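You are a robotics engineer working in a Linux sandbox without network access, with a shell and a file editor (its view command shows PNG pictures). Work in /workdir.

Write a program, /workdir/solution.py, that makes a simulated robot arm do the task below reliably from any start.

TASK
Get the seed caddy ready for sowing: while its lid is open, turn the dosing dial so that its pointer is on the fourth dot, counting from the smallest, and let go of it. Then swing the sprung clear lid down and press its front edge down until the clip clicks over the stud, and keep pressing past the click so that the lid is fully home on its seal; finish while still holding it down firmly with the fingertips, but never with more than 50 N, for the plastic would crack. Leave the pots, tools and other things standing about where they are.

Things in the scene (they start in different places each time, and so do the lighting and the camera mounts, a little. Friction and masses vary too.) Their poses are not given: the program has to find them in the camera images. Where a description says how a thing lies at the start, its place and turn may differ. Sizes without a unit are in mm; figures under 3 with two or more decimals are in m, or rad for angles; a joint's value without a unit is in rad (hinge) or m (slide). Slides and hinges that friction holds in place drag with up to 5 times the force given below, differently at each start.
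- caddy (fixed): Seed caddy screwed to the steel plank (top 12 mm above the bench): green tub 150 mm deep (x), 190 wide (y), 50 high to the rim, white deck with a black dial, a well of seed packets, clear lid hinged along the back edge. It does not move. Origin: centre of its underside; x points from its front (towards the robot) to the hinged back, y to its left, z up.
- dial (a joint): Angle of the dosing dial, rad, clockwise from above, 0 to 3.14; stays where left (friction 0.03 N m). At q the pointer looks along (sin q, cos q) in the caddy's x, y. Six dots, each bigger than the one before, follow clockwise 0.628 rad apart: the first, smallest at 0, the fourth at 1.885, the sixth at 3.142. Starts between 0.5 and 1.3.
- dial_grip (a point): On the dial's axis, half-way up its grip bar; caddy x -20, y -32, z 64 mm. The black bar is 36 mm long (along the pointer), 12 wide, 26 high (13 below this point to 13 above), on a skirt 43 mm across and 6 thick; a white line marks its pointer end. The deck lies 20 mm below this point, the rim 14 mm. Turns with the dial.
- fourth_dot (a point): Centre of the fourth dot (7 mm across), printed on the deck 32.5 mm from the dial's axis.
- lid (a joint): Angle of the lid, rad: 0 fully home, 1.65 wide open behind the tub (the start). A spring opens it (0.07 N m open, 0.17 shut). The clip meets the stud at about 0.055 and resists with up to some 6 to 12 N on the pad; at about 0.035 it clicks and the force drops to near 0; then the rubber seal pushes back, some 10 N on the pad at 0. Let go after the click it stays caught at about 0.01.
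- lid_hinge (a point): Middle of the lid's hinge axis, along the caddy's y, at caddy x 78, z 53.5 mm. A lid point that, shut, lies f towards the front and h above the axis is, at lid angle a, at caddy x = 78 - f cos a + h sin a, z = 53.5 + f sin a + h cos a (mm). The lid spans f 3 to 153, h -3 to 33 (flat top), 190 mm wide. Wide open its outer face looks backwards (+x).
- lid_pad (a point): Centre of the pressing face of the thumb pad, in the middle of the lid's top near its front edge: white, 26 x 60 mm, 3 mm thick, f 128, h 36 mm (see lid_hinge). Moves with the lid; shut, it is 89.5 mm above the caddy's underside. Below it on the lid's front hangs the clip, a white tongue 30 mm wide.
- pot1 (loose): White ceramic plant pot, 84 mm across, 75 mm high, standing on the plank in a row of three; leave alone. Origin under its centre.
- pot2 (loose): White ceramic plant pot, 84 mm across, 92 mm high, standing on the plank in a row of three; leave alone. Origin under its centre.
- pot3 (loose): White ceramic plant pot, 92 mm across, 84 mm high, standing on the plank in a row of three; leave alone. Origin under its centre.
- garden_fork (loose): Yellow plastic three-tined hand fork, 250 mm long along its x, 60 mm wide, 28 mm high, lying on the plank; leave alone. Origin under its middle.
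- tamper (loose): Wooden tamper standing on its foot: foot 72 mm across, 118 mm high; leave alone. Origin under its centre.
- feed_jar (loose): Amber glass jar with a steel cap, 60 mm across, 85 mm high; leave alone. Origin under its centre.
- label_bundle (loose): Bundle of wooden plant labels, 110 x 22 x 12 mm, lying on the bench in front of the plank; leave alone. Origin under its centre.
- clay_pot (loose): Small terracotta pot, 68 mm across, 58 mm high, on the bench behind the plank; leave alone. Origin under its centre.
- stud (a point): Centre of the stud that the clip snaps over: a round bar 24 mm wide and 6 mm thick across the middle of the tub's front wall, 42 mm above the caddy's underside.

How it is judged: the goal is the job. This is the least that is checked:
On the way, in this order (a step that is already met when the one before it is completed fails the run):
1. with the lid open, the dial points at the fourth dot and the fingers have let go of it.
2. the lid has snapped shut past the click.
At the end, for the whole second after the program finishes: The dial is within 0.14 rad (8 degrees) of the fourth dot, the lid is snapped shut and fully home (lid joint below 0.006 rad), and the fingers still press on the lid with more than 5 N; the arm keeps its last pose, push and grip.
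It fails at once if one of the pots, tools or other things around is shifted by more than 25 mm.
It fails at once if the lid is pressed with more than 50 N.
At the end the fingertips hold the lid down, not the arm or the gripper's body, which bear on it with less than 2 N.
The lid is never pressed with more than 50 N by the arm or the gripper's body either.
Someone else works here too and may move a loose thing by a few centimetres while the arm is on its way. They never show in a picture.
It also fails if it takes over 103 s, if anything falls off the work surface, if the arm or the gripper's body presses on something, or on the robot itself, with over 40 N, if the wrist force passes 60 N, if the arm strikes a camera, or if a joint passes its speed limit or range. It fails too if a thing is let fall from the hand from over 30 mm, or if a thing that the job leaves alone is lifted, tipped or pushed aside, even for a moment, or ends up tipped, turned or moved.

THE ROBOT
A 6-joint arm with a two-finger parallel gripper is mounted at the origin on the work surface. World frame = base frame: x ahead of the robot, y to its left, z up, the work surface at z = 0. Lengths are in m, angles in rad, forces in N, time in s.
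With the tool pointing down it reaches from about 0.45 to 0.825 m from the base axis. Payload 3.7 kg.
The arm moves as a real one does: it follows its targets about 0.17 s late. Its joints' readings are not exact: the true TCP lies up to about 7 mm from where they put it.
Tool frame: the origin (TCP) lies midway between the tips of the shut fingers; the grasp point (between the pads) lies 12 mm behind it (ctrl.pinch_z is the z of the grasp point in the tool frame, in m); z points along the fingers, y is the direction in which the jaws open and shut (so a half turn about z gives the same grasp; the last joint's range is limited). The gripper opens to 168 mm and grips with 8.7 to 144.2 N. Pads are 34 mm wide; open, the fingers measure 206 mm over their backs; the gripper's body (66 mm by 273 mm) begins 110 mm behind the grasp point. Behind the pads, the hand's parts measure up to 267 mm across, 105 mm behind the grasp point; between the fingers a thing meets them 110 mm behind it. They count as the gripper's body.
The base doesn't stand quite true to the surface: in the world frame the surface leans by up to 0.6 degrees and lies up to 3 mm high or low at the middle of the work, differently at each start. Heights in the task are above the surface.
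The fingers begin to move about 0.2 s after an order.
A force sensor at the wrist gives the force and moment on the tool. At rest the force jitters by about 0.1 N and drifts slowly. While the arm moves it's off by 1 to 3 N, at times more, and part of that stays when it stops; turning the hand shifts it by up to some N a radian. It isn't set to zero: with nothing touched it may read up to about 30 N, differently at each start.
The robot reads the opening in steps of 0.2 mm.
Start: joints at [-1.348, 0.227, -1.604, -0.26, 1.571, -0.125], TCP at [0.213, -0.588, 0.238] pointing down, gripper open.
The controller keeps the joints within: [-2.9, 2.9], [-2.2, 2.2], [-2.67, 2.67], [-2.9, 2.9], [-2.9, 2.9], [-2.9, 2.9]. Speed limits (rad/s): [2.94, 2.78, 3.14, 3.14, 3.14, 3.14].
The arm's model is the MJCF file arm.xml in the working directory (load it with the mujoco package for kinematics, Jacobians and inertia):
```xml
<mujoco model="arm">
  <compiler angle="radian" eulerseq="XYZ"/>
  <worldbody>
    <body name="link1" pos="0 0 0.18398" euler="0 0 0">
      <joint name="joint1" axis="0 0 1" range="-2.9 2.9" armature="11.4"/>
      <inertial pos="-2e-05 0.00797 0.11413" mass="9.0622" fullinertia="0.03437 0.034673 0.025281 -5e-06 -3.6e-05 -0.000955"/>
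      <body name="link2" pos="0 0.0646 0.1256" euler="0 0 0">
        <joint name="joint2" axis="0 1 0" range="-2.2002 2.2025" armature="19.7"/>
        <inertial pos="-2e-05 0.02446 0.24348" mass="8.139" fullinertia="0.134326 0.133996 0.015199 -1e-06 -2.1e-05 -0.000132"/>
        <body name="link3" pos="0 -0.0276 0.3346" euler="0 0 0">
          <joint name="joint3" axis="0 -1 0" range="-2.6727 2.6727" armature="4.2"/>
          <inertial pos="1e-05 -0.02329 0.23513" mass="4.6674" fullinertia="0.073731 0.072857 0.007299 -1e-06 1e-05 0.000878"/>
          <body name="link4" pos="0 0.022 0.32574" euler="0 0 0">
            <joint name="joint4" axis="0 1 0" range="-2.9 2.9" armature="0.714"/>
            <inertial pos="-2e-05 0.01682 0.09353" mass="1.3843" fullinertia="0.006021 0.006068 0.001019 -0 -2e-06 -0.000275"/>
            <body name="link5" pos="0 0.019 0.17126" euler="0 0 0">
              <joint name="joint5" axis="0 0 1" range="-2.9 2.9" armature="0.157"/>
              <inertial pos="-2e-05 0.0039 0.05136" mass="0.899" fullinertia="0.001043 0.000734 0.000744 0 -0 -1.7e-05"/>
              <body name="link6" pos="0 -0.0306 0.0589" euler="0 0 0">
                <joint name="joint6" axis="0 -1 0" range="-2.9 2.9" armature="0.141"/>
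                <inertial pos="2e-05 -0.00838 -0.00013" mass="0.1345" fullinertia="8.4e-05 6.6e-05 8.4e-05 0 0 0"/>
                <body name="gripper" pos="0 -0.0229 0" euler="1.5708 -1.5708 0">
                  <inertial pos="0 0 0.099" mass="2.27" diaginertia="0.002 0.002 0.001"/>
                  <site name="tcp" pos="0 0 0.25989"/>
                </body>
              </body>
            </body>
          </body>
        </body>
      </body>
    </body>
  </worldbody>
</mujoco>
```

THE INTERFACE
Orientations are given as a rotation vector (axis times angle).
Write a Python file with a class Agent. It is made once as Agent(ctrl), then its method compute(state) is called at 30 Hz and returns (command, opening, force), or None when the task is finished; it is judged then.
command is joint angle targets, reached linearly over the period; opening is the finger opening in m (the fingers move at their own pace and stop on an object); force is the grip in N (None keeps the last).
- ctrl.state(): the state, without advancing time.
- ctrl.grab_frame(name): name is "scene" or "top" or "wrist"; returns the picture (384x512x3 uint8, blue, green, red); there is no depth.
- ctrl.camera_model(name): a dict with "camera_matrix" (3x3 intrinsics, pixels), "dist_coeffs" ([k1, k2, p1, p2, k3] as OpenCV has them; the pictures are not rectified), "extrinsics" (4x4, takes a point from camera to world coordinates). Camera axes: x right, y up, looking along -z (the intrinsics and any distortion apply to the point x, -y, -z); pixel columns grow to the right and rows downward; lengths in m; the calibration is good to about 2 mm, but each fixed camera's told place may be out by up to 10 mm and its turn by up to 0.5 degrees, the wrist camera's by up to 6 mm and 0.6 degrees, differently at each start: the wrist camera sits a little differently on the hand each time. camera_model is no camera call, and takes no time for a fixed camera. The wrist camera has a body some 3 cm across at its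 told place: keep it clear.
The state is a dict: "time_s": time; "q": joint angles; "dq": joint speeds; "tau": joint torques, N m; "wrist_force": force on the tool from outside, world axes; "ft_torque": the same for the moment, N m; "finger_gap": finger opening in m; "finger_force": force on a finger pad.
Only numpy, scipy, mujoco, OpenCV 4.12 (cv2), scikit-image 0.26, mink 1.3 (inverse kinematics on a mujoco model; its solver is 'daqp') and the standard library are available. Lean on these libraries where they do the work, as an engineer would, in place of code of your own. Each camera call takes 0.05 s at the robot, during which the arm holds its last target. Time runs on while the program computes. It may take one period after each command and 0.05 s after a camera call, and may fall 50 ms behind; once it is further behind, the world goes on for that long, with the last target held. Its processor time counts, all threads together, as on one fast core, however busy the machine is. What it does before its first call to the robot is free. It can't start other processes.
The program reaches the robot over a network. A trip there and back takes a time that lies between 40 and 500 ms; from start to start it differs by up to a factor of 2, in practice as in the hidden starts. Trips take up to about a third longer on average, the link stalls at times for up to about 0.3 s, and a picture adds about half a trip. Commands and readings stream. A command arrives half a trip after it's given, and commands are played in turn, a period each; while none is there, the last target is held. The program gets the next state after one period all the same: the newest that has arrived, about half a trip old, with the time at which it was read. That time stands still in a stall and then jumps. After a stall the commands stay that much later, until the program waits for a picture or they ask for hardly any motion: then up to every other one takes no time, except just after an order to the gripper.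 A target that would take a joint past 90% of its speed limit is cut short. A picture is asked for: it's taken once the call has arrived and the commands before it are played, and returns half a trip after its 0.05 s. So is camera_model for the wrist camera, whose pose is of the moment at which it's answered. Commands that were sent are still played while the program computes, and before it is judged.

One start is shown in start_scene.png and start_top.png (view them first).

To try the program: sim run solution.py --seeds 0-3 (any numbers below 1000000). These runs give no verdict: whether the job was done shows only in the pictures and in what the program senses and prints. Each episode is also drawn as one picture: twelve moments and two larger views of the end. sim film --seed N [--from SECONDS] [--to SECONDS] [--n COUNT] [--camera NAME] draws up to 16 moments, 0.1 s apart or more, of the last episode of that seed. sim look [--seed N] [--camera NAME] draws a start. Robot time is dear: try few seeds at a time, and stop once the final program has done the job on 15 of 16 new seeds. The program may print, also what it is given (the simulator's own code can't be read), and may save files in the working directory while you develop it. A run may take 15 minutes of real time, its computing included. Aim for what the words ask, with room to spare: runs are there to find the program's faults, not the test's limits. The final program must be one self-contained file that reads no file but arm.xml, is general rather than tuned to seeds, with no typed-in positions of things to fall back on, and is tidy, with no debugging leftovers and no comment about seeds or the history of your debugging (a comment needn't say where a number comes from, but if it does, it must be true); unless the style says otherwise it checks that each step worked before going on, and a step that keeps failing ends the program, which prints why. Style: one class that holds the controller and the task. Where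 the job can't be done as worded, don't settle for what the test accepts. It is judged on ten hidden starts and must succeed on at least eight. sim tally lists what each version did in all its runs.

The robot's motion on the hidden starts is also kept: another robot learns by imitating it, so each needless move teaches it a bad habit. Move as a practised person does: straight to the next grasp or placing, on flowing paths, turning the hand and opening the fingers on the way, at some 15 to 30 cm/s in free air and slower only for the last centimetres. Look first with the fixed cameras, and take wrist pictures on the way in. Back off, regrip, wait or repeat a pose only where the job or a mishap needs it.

View /workdir/start_scene.png

View /workdir/start_top.png

```bash
cd /workdir; ls -la; cat arm.xml | head -5; sim --help; sim run --help; sim look --help; sim film --help; nproc
```

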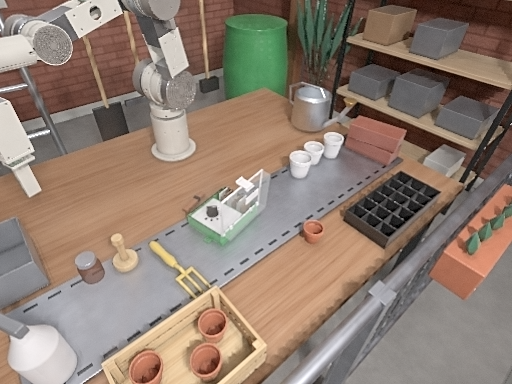

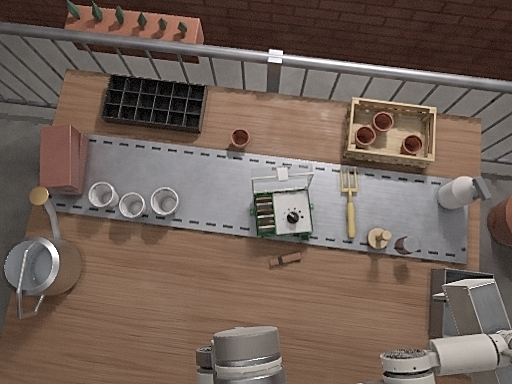

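```text
total 644
drwxr-xr-x  3 agent agent   4096 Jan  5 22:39 .
drwxr-xr-x 23 root  root    4096 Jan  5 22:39 ..
-rw-r--r--  1 agent agent   2089 Jan  1  1970 arm.xml
drwxr-xr-x  2 agent agent   4096 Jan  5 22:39 pics
-rw-r--r--  1 agent agent 326382 Jan  1  1970 start_scene.png
-rw-r--r--  1 agent agent 312375 Jan  1  1970 start_top.png
<mujoco model="arm">
  <compiler angle="radian" eulerseq="XYZ"/>
  <worldbody>
    <body name="link1" pos="0 0 0.18398" euler="0 0 0">
      <joint name="joint1" axis="0 0 1" range="-2.9 2.9" armature="11.4"/>
usage: sim [-h] {run,look,film,tally} ...

positional arguments:
  {run,look,film,tally}

options:
  -h, --help            show this help message and exit
usage: sim run [-h] [--seeds SEEDS] [--film] program

positional arguments:
  program

options:
  -h, --help     show this help message and exit
  --seeds SEEDS
  --film
usage: sim look [-h] [--seed SEED] [--camera CAMERA]

options:
  -h, --help       show this help message and exit
  --seed SEED
  --camera CAMERA
usage: sim film [-h] [--seed SEED] [--from START] [--to STOP] [--n N]
                [--camera CAMERA]

options:
  -h, --help       show this help message and exit
  --seed SEED
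  --from START
  --to STOP
  --n N
  --camera CAMERA
4
```

```bash
cd /workdir; for s in 1 2 3; do sim look --seed $s; done; sim look --seed 1 --camera wrist; ls pics; sim tally; python -c "
import cv2
for n,(x,y) in (('top',(283,205)),('scene',(228,208))):
    i=cv2.imread(f'start_{n}.png');cv2.imwrite(f'/tmp/{n}.png',cv2.resize(i[y-55:y+55,x-55:x+55],None,fx=7,fy=7,interpolation=cv2.INTER_CUBIC))
cv2.imwrite('/tmp/z.png',cv2.hconcat([cv2.imread('/tmp/top.png'),cv2.imread('/tmp/scene.png')]))"
```

View /tmp/z.png

```text
picture: /workdir/pics/look_1.png
picture: /workdir/pics/look_2.png
picture: /workdir/pics/look_3.png
picture: /workdir/pics/look_4.png
look_1.png
look_2.png
look_3.png
look_4.png
no runs yet
```

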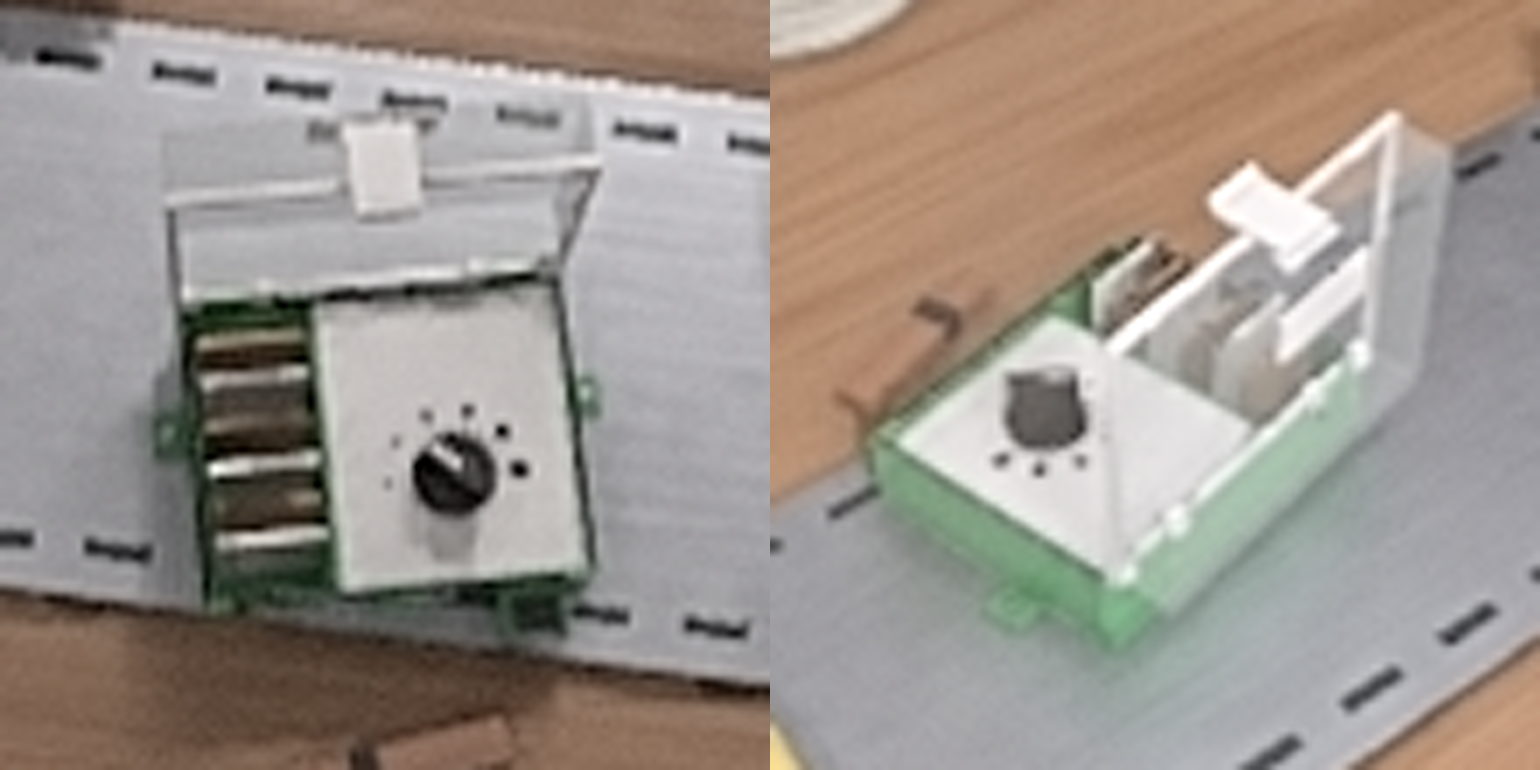

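View /workdir/pics/look_1.png

View /workdir/pics/look_2.png

View /workdir/pics/look_3.png

View /workdir/pics/look_4.png

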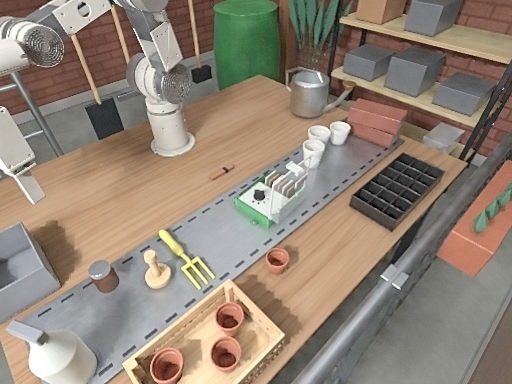

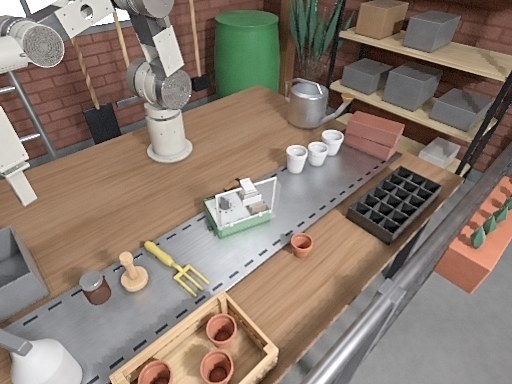

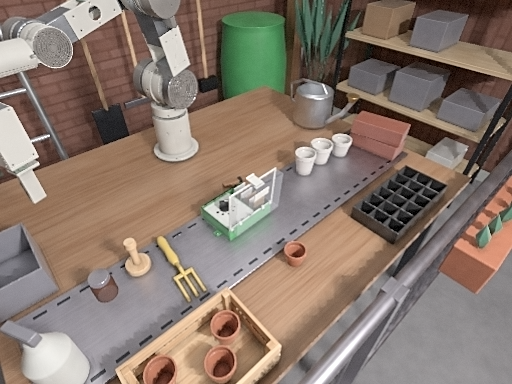

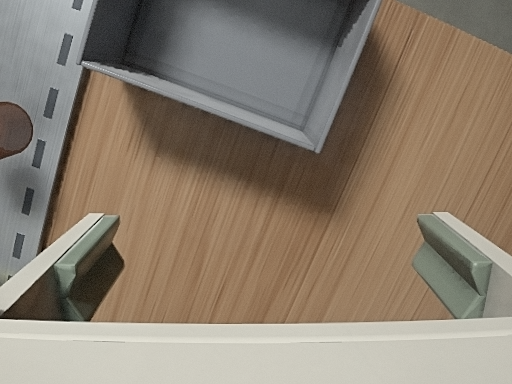

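```bash
cd /workdir; mkdir -p dev; cat > dev/probe.py <<'E'
import numpy as np, pickle, time
class Agent:
    def __init__(s,c):
        d={'state':c.state(),'pz':c.pinch_z}
        for n in('top','scene','wrist'):
            d[n]=(c.grab_frame(n),c.camera_model(n)); print(n,c.state()['time_s'])
        k=int(abs(d['top'][1]['extrinsics'][0][3])*1e6)%100000
        pickle.dump(d,open(f'dev/start_{k}.pkl','wb'))
        np.set_printoptions(precision=4,suppress=True)
        print(k,d['state'],d['pz'],[a for a in dir(c) if a[0]!='_'])
        for n in('top','scene','wrist'):print(n,d[n][1])
    def compute(s,st): return None
E
sim run dev/probe.py --seeds 0-2; ls dev pics; for s in 3 4 5 6 7 8 9 10 11; do sim look --seed $s --camera top; done
```

```text
seed 0: ran (2.47 s)
  peaks (forces smoothed over 0.04 s; joint_speed as a share of its limit): {'wrist_N': 0.05, 'joint_speed': 0.0}
  printed:
    top 0.225
    scene 0.575
    wrist 1.075
    763 {'time_s': 0.0, 'q': array([-1.3481,  0.2272, -1.6042, -0.2595,  1.5708, -0.1251]), 'dq': array([ 0.0008, -0.0004, -0.0013, -0.0006, -0.0013,  0.    ]), 'tau': array([ -0.0983, -44.5115,  37.1466,  -8.8408,   0.0034,   0.0054]), 'wrist_force': array([  8.5744,  16.5751, -27.7694]), 'ft_torque': array([ 0.5497, -0.0216,  0.1577]), 'finger_force': 0.0, 'finger_gap': 0.168103} -0.0115 ['Unreachable', 'camera_model', 'grab_frame', 'pinch_z', 'state']
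    top {'camera_matrix': array([[408.9324,   0.    , 259.2883],
           [  0.    , 408.9324, 193.0119],
           [  0.    ,   0.    ,   1.    ]]), 'dist_coeffs': array([-0.0211,  0.    ,  0.    ,  0.    ,  0.    ]), 'extrinsics': array([[ 0.0181,  0.9786, -0.205 ,  0.3008],
           [-0.9998,  0.0172, -0.006 , -0.0348],
           [-0.0023,  0.2051,  0.9787,  1.4397],
           [ 0.    ,  0.    ,  0.    ,  1.    ]])}
    scene {'camera_matrix': array([[313.8144,   0.    , 254.8428],
           [  0.    , 313.8144, 190.8022],
           [  0.    ,   0.    ,   1.    ]]), 'dist_coeffs': array([0.0041, 0.    , 0.    , 0.    , 0.    ]), 'extrinsics': array([[ 0.6628, -0.4956,  0.5613,  1.1553],
           [ 0.7487,  0.4291, -0.5052, -0.5612],
           [ 0.0095,  0.7551,  0.6555,  0.822 ],
           [ 0.    ,  0.    ,  0.    ,  1.    ]])}
    wrist {'camera_matrix': array([[415.2796,   0.    , 253.0445],
           [  0.    , 415.2796, 185.1966],
           [  0.    ,   0.    ,   1.    ]]), 'dist_coeffs': array([-0.1015,  0.    ,  0.    ,  0.    ,  0.    ]), 'extrinsics': array([[-0.94  ,  0.3289,  0.0906,  0.2557],
           [-0.3412, -0.9062, -0.2498, -0.6678],
           [-0.    , -0.2657,  0.9641,  0.4572],
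           [ 0.    ,  0.    ,  0.    ,  1.    ]])}
seed 1: ran (2.37 s)
  peaks (forces smoothed over 0.04 s; joint_speed as a share of its limit): {'wrist_N': 0.04, 'joint_speed': 0.0}
  printed:
    top 0.2083
    scene 0.525
    wrist 0.9833
    6653 {'time_s': 0.0, 'q': array([-1.3481,  0.2266, -1.6042, -0.2595,  1.5708, -0.1251]), 'dq': array([-0.0004,  0.0003, -0.0006, -0.0001,  0.0018,  0.0011]), 'tau': array([  0.3727, -49.8204,  37.1177,  -8.8297,   0.0504,   0.0127]), 'wrist_force': array([  2.4946, -15.7338,  -7.1589]), 'ft_torque': array([0.0488, 0.0013, 0.026 ]), 'finger_force': 0.0, 'finger_gap': 0.168103} -0.0115 ['Unreachable', 'camera_model', 'grab_frame', 'pinch_z', 'state']
    top {'camera_matrix': array([[408.9324,   0.    , 259.2883],
           [  0.    , 408.9324, 193.0119],
           [  0.    ,   0.    ,   1.    ]]), 'dist_coeffs': array([-0.0211,  0.    ,  0.    ,  0.    ,  0.    ]), 'extrinsics': array([[-0.1007,  0.974 , -0.203 ,  0.3067],
           [-0.9949, -0.0992,  0.018 , -0.0038],
           [-0.0026,  0.2038,  0.979 ,  1.4179],
           [ 0.    ,  0.    ,  0.    ,  1.    ]])}
    scene {'camera_matrix': array([[313.8144,   0.    , 254.8428],
           [  0.    , 313.8144, 190.8022],
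           [  0.    ,   0.    ,   1.    ]]), 'dist_coeffs': array([0.0041, 0.    , 0.    , 0.    , 0.    ]), 'extrinsics': array([[ 0.6824, -0.4906,  0.5418,  1.1478],
           [ 0.7307,  0.4764, -0.489 , -0.5343],
           [-0.0183,  0.7296,  0.6836,  0.8144],
           [ 0.    ,  0.    ,  0.    ,  1.    ]])}
    wrist {'camera_matrix': array([[415.2796,   0.    , 253.0445],
           [  0.    , 415.2796, 185.1966],
           [  0.    ,   0.    ,   1.    ]]), 'dist_coeffs': array([-0.1015,  0.    ,  0.    ,  0.    ,  0.    ]), 'extrinsics': array([[-0.94  ,  0.3289,  0.0905,  0.2557],
           [-0.3411, -0.9064, -0.2492, -0.6677],
           [ 0.    , -0.2651,  0.9642,  0.4576],
           [ 0.    ,  0.    ,  0.    ,  1.    ]])}
seed 2: ran (2.68 s)
  peaks (forces smoothed over 0.04 s; joint_speed as a share of its limit): {'wrist_N': 0.02, 'joint_speed': 0.0}
  printed:
    top 0.2583
    scene 0.6333
    wrist 1.2667
    93743 {'time_s': 0.0, 'q': array([-1.3481,  0.2266, -1.6042, -0.2595,  1.5708, -0.1251]), 'dq': array([-0.0005, -0.0005,  0.0012, -0.    ,  0.0006, -0.0012]), 'tau': array([ -0.2075, -49.6339,  37.161 ,  -8.8485,  -0.003 ,  -0.01  ]), 'wrist_force': array([ -0.6402,  -6.0513, -23.8129]), 'ft_torque': array([ 0.1412, -0.3574,  0.0882]), 'finger_force': 0.0, 'finger_gap': 0.168103} -0.0115 ['Unreachable', 'camera_model', 'grab_frame', 'pinch_z', 'state']
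    top {'camera_matrix': array([[408.9324,   0.    , 259.2883],
           [  0.    , 408.9324, 193.0119],
           [  0.    ,   0.    ,   1.    ]]), 'dist_coeffs': array([-0.0211,  0.    ,  0.    ,  0.    ,  0.    ]), 'extrinsics': array([[ 0.1243,  0.9698, -0.2101,  0.2937],
           [-0.9922,  0.1198, -0.0342, -0.045 ],
           [-0.008 ,  0.2127,  0.9771,  1.4202],
           [ 0.    ,  0.    ,  0.    ,  1.    ]])}
    scene {'camera_matrix': array([[313.8144,   0.    , 254.8428],
           [  0.    , 313.8144, 190.8022],
           [  0.    ,   0.    ,   1.    ]]), 'dist_coeffs': array([0.0041, 0.    , 0.    , 0.    , 0.    ]), 'extrinsics': array([[ 0.6773, -0.4956,  0.5438,  1.1249],
           [ 0.7354,  0.4348, -0.5197, -0.5328],
           [ 0.0211,  0.7519,  0.6589,  0.8098],
           [ 0.    ,  0.    ,  0.    ,  1.    ]])}
    wrist {'camera_matrix': array([[415.2796,   0.    , 253.0445],
           [  0.    , 415.2796, 185.1966],
           [  0.    ,   0.    ,   1.    ]]), 'dist_coeffs': array([-0.1015,  0.    ,  0.    ,  0.    ,  0.    ]), 'extrinsics': array([[-0.94  ,  0.3289,  0.0905,  0.2557],
           [-0.3412, -0.9064, -0.2492, -0.6677],
           [ 0.    , -0.2651,  0.9642,  0.4576],
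           [ 0.    ,  0.    ,  0.    ,  1.    ]])}
3 run
dev:
probe.py
start_6653.pkl
start_763.pkl
start_93743.pkl

pics:
look_1.png
look_2.png
look_3.png
look_4.png
picture: /workdir/pics/look_5.png
picture: /workdir/pics/look_6.png
picture: /workdir/pics/look_7.png
picture: /workdir/pics/look_8.png
picture: /workdir/pics/look_9.png
picture: /workdir/pics/look_10.png
picture: /workdir/pics/look_11.png
picture: /workdir/pics/look_12.png
picture: /workdir/pics/look_13.png
```

```bash
cd /workdir; cat > dev/a.py <<'E'
import cv2,pickle,glob,numpy as np,mujoco
np.set_printoptions(precision=4,suppress=True)
D=[pickle.load(open(f'dev/start_{k}.pkl','rb')) for k in(763,6653,93743)]
I=[d['top'][0] for d in D]+[cv2.imread(f'pics/look_{i}.png') for i in range(5,14)]
C=[cv2.resize(i[110:290,160:370],None,fx=2,fy=2,interpolation=cv2.INTER_CUBIC) for i in I]
cv2.imwrite('/tmp/z.png',cv2.vconcat([cv2.hconcat(C[i:i+4]) for i in(0,4,8)]))
m=mujoco.MjModel.from_xml_path('arm.xml');d=mujoco.MjData(m)
for x in D:
    d.qpos[:]=x['state']['q'];mujoco.mj_kinematics(m,d)
    T=np.eye(4);T[:3,:3]=d.site_xmat[0].reshape(3,3);T[:3,3]=d.site_xpos[0]
    print(T,np.linalg.inv(T)@x['wrist'][1]['extrinsics'],sep='\n')
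print(d.xpos)
E
python dev/a.py
```

View /tmp/z.png

```text
[[ 0.3408 -0.9401 -0.0002  0.213 ]
 [-0.9401 -0.3408  0.0011 -0.5874]
 [-0.0011 -0.0001 -1.      0.238 ]
 [ 0.      0.      0.      1.    ]]
[[ 0.0003  0.9644  0.2646  0.0899]
 [ 1.     -0.0003 -0.0002 -0.0128]
 [-0.0001  0.2646 -0.9644 -0.2193]
 [ 0.      0.      0.      1.    ]]
[[ 0.3408 -0.9401 -0.0001  0.213 ]
 [-0.9401 -0.3408  0.0005 -0.5874]
 [-0.0005 -0.0001 -1.      0.2383]
 [ 0.      0.      0.      1.    ]]
[[ 0.0003  0.9644  0.2646  0.0899]
 [ 1.     -0.0003 -0.0002 -0.0128]
 [-0.0001  0.2646 -0.9644 -0.2193]
 [ 0.      0.      0.      1.    ]]
[[ 0.3408 -0.9401 -0.0001  0.213 ]
 [-0.9401 -0.3408  0.0005 -0.5874]
 [-0.0005 -0.0001 -1.      0.2383]
 [ 0.      0.      0.      1.    ]]
[[ 0.0003  0.9644  0.2646  0.0899]
 [ 1.     -0.0003 -0.0002 -0.0128]
 [-0.0001  0.2646 -0.9644 -0.2193]
 [ 0.      0.      0.      1.    ]]
[[ 0.      0.      0.    ]
 [ 0.      0.      0.184 ]
 [ 0.063   0.0143  0.3096]
 [ 0.0527 -0.0652  0.6356]
 [ 0.1437 -0.3673  0.5519]
 [ 0.2    -0.5301  0.5518]
 [ 0.213  -0.5876  0.5211]
 [ 0.213  -0.5876  0.4982]]
```

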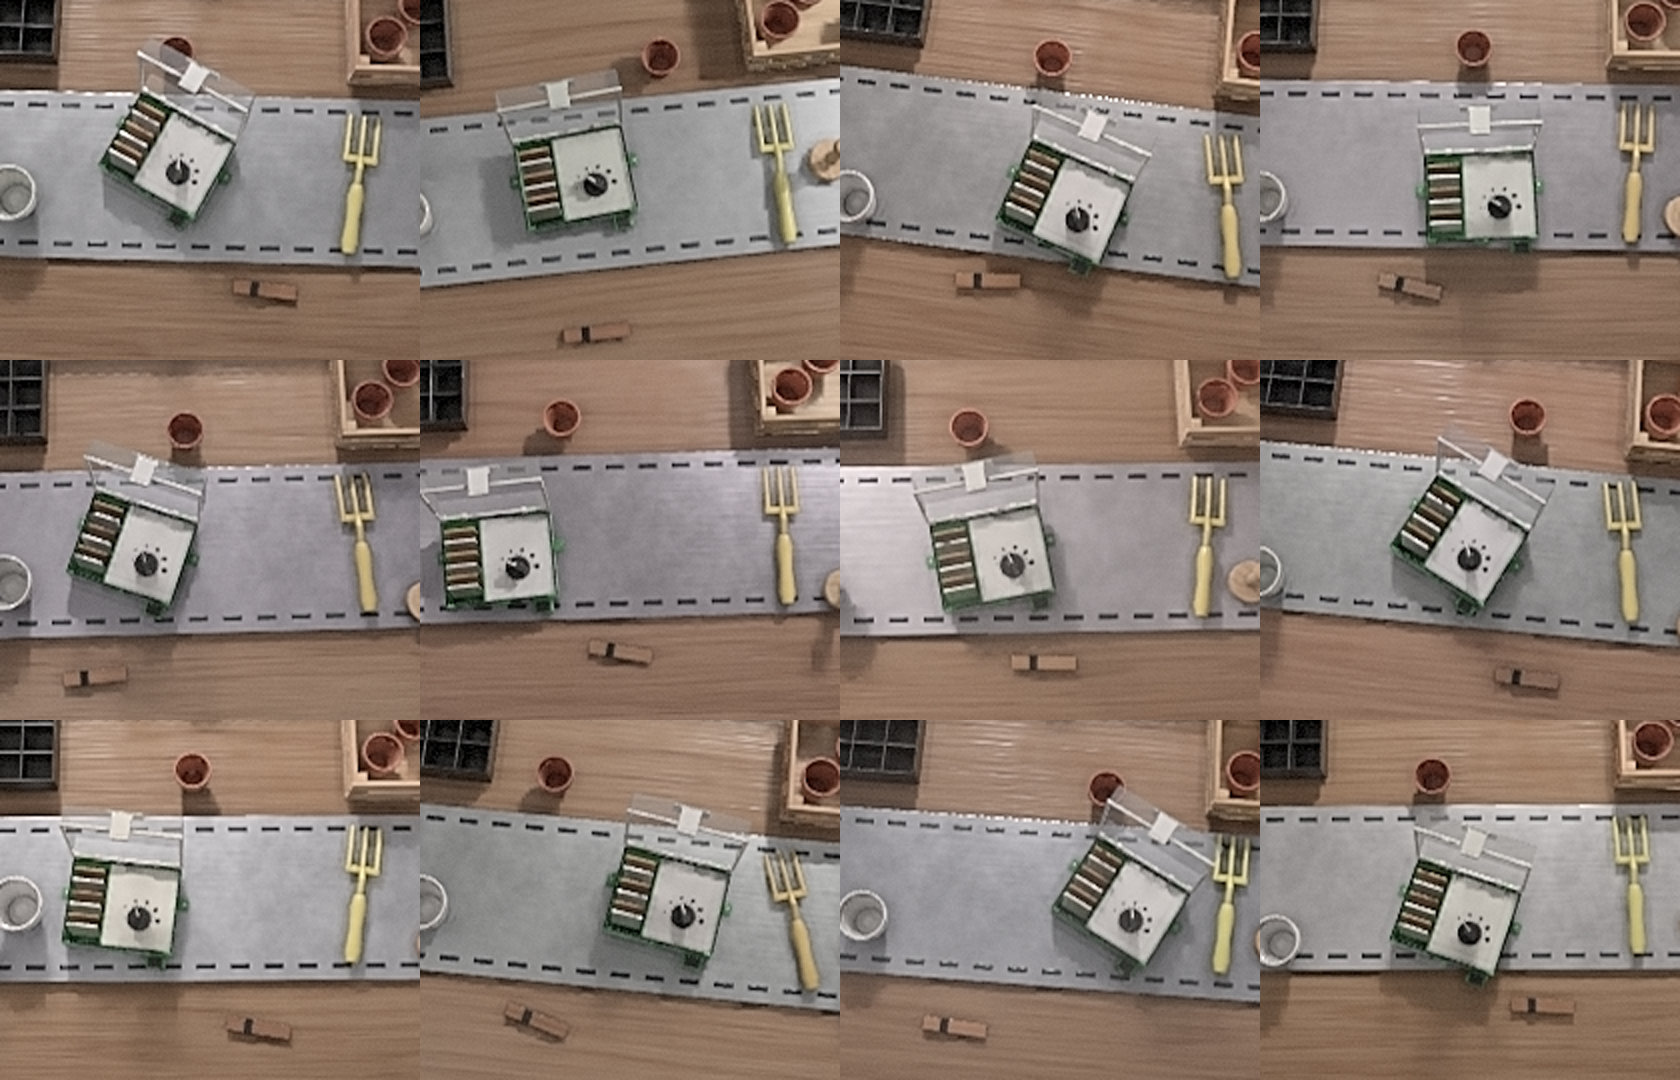

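```bash
cd /workdir; cat > dev/a.py <<'E'
import cv2,pickle,glob,numpy as np
D=[pickle.load(open(f'dev/start_{k}.pkl','rb')) for k in(763,6653,93743)]
M=np.array([[0.0003,0.9644,0.2646,0.0899],[1,-0.0003,-0.0002,-0.0128],[-0.0001,0.2646,-0.9644,-0.2193],[0,0,0,1]])
R=[]
for d in D:
    im,c=d['wrist'];row=[]
    for s,x0 in((-1,40),(1,395)):
        P=np.array([[x,s*.084,z] for x in(.017,-.017) for z in(0,-.023,-.05)])
        p=((P-M[:3,3])@M[:3,:3])*[1,-1,-1]
        uv=cv2.projectPoints(p,np.zeros(3),np.zeros(3),c['camera_matrix'],c['dist_coeffs'])[0][:,0]
        cr=im[190:300,x0:x0+100]
        z=cv2.resize(cr,None,fx=4,fy=4,interpolation=cv2.INTER_CUBIC)
        for u in uv: cv2.circle(z,tuple(((u-[x0,190]+.5)*4).astype(int)),2,(0,0,255),-1)
        g=cr.astype(float);g=(g[...,1]-g[...,2])/(g[...,1]+10)
        row+=[z,cv2.cvtColor(cv2.resize(np.clip(128+g*800,0,255).astype('u1'),None,fx=4,fy=4,interpolation=0),cv2.COLOR_GRAY2BGR)]
    R.append(cv2.hconcat(row))
cv2.imwrite('/tmp/z.png',cv2.vconcat(R))
E
python dev/a.py
```

View /tmp/z.png

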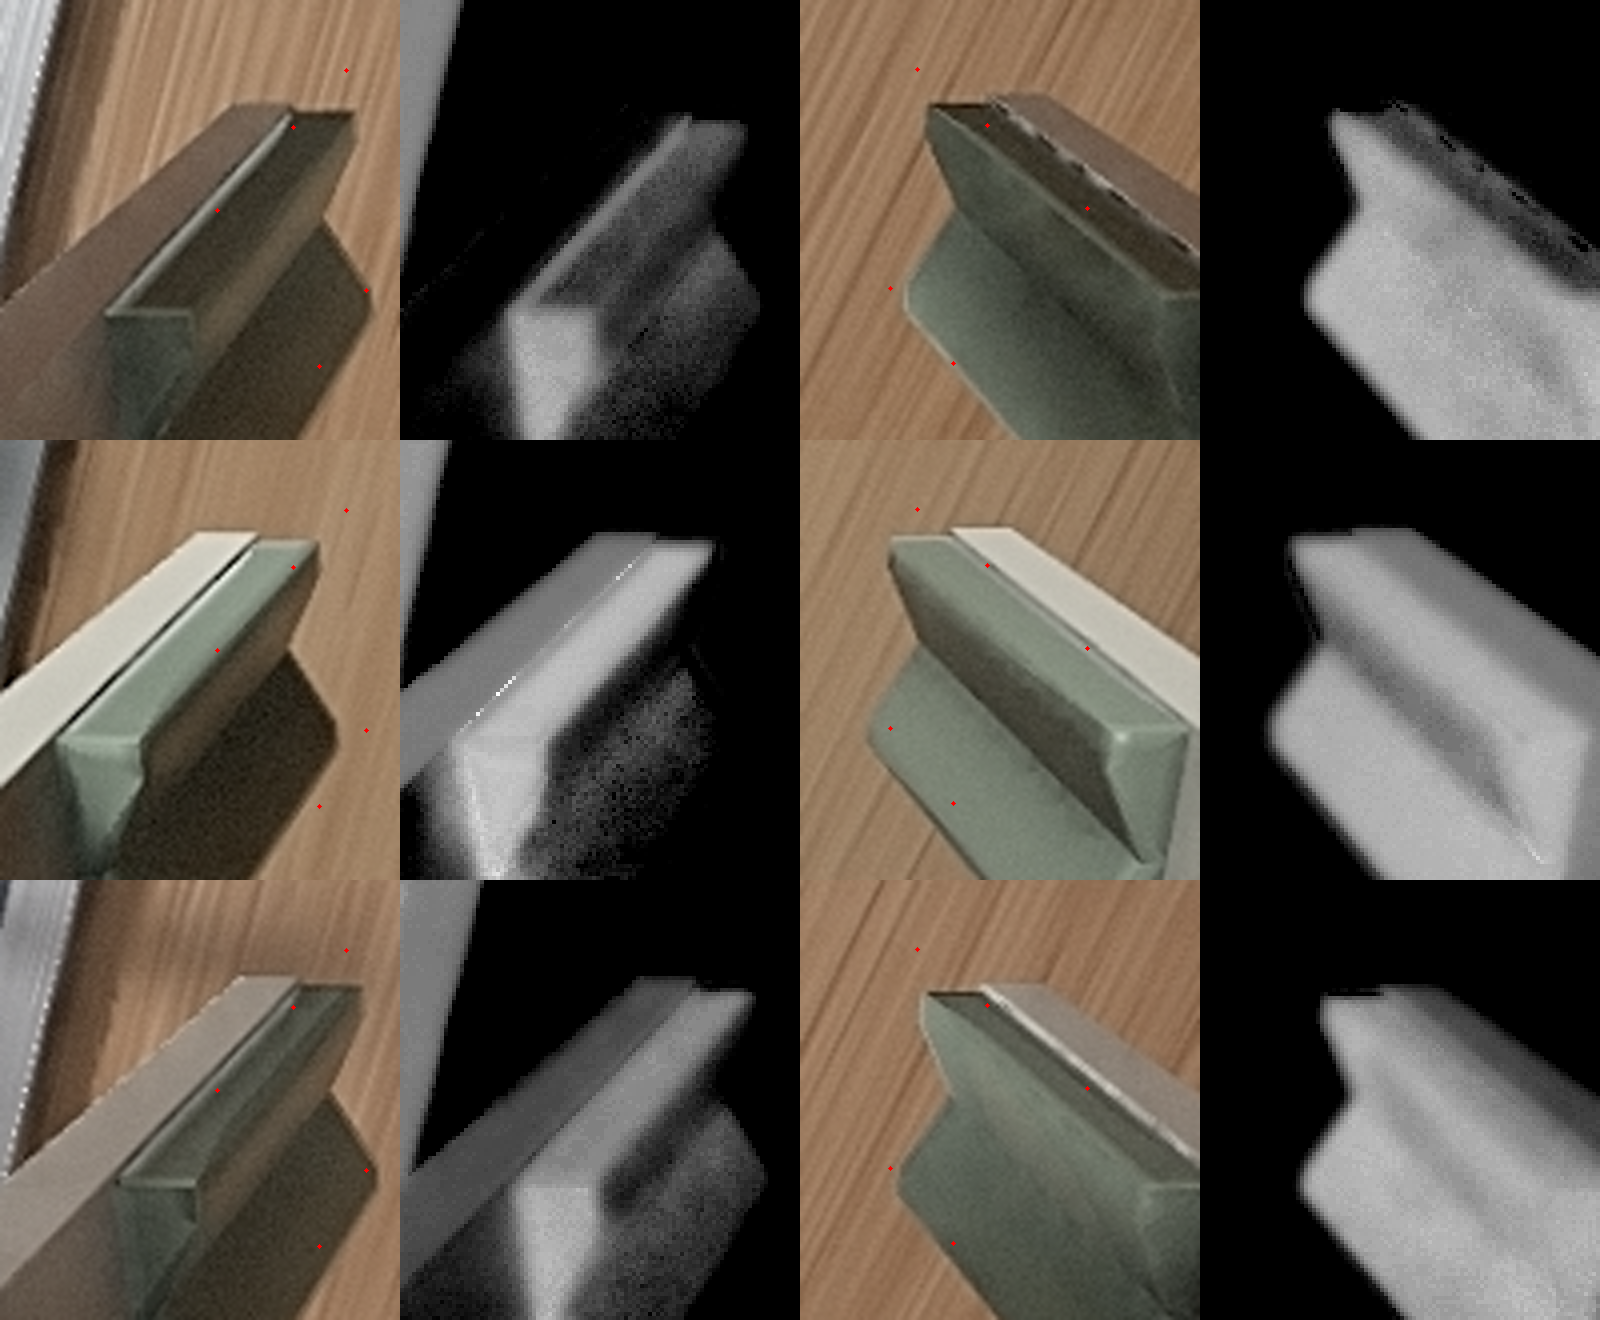

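```bash
cd /workdir; for s in 3 4 5 6 7 8 9 10 11 12 13 14 15; do sim look --seed $s --camera wrist; done | tail -1
cat > dev/fing.py <<'E'
import cv2,pickle,numpy as np
from scipy.ndimage import map_coordinates as mc
from scipy.optimize import minimize
from scipy.spatial.transform import Rotation as Rot
np.set_printoptions(precision=2,suppress=True)
D=[pickle.load(open(f'dev/start_{k}.pkl','rb')) for k in(763,6653,93743)]
c=D[0]['wrist'][1]
I=[d['wrist'][0] for d in D]+[cv2.imread(f'pics/look_{i}.png') for i in range(14,27)]
M=np.array([[0.0003,0.9644,0.2646,0.0899],[1,-0.0003,-0.0002,-0.0128],[-0.0001,0.2646,-0.9644,-0.2193],[0,0,0,1]])
def model(sh):
    w,r,d,w2=sh
    L=np.array([(w,7,0),(w,0,0),(r,0,0),(0,d,0),(-r,0,0),(-w,0,0),(-w2,0,-25)],float)
    A=[];B=[]
    for s in(-1,1):
        P=(L+[0,84.05,0])*[1,s,1]
        for a,b,n in zip(P,P[1:],(10,3,12,12,3,10)):
            t=(np.arange(n)[:,None]+.5)/n;A+=list(a+t*(b-a));B+=list(a+(t+.01)*(b-a))
    return np.array(A)/1e3,np.array(B)/1e3
def proj(P,e):
    P=Rot.from_rotvec([0,0,e[3]/100]).apply(P)
    p=((P-M[:3,3]-e[:3]/1e3)@M[:3,:3])*[1,-1,-1]
    return cv2.projectPoints(p,np.zeros(3),np.zeros(3),c['camera_matrix'],c['dist_coeffs'])[0][:,0]
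G=[cv2.GaussianBlur(np.log(i.astype('f4')+15),(0,0),.7) for i in I]
def score(g,m,e):
    a,b=proj(m[0],e),proj(m[1],e);n=(b-a)[:,::-1]*[1,-1];n/=np.linalg.norm(n,axis=1)[:,None]
    f=lambda u:np.stack([mc(g[...,k],u.T[::-1],order=1) for k in range(3)],1)
    return np.sqrt(np.linalg.norm(f(a+.7*n)-f(a-.7*n),axis=1)).mean()
sh=np.array([15.3,13,5,15.3]);m=model(sh);E=[]
for g in G:
    E.append(max((np.array([x,y,z,0.]) for x in range(-8,9) for y in range(-8,9) for z in range(-6,7,2)),key=lambda e:score(g,m,e)))
nm=lambda f,x:minimize(f,x,method='Nelder-Mead',options=dict(initial_simplex=np.vstack([x,x+.5*np.eye(len(x))]),xatol=.02,fatol=1e-4)).x
for it in range(4):
    E=[nm(lambda e:-score(g,m,e),e) for g,e in zip(G,E)]
    def f(x):
        m=model(x[:4]);return -sum(score(g,m,e+np.r_[x[4],0,x[5],0]) for g,e in zip(G,E))
    x=nm(f,np.r_[sh,0,0]);sh=x[:4];E=[e+np.r_[x[4],0,x[5],0] for e in E];m=model(sh);print(sh)
R=[]
for g,e,im in zip(G,E,I):
    print(e,score(g,m,e));z=cv2.resize(im,None,fx=3,fy=3,interpolation=cv2.INTER_CUBIC)
    for u in proj(m[0],e):cv2.circle(z,tuple(((u+.5)*3).astype(int)),1,(0,0,255),-1)
    R.append(cv2.hconcat([z[600:900,260:460],z[600:900,1190:1390]]))
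print(np.mean(E,0),np.std(E,0))
cv2.imwrite('/tmp/z.png',cv2.vconcat([cv2.hconcat(R[i:i+4]) for i in(0,4,8,12)]))
E
python dev/fing.py
```

View /tmp/z.png

```text
picture: /workdir/pics/look_26.png
[15.68 11.41  5.93 15.36]
[15.76 11.43  5.95 15.47]
[15.87 11.41  5.93 15.55]
[15.92 11.39  5.92 15.64]
[ 4.07 -1.32  2.43 -0.12] 0.64772195
[ 3.11  4.05  1.64 -0.14] 0.63793314
[ 5.14 -1.57 -0.21  1.1 ] 0.5822695
[ 0.5   0.07  2.57 -0.35] 0.87288004
[-0.4  -0.06 -4.37 -0.67] 0.6626438
[-3.5  -1.65 -2.81  0.26] 0.73162264
[ 1.21 -1.68  4.15 -0.53] 0.8585495
[ 1.09  0.96  1.92 -0.64] 0.9760515
[2.09 1.35 2.02 0.61] 0.71390265
[-0.45 -3.19  2.91  0.02] 0.54355025
[ 3.94  3.92 -2.59 -0.55] 0.8968338
[ 5.51 -2.87 -1.9   0.39] 0.6258056
[-1.05  0.61  4.69  0.45] 0.58417875
[ 0.29 -3.65  2.65  0.42] 0.6049091
[ 3.11 -1.06  0.75 -0.02] 0.73605025
[ 0.46  5.62  4.13 -0.13] 0.5895234
[ 1.57 -0.03  1.12  0.01] [2.37 2.61 2.65 0.49]
```

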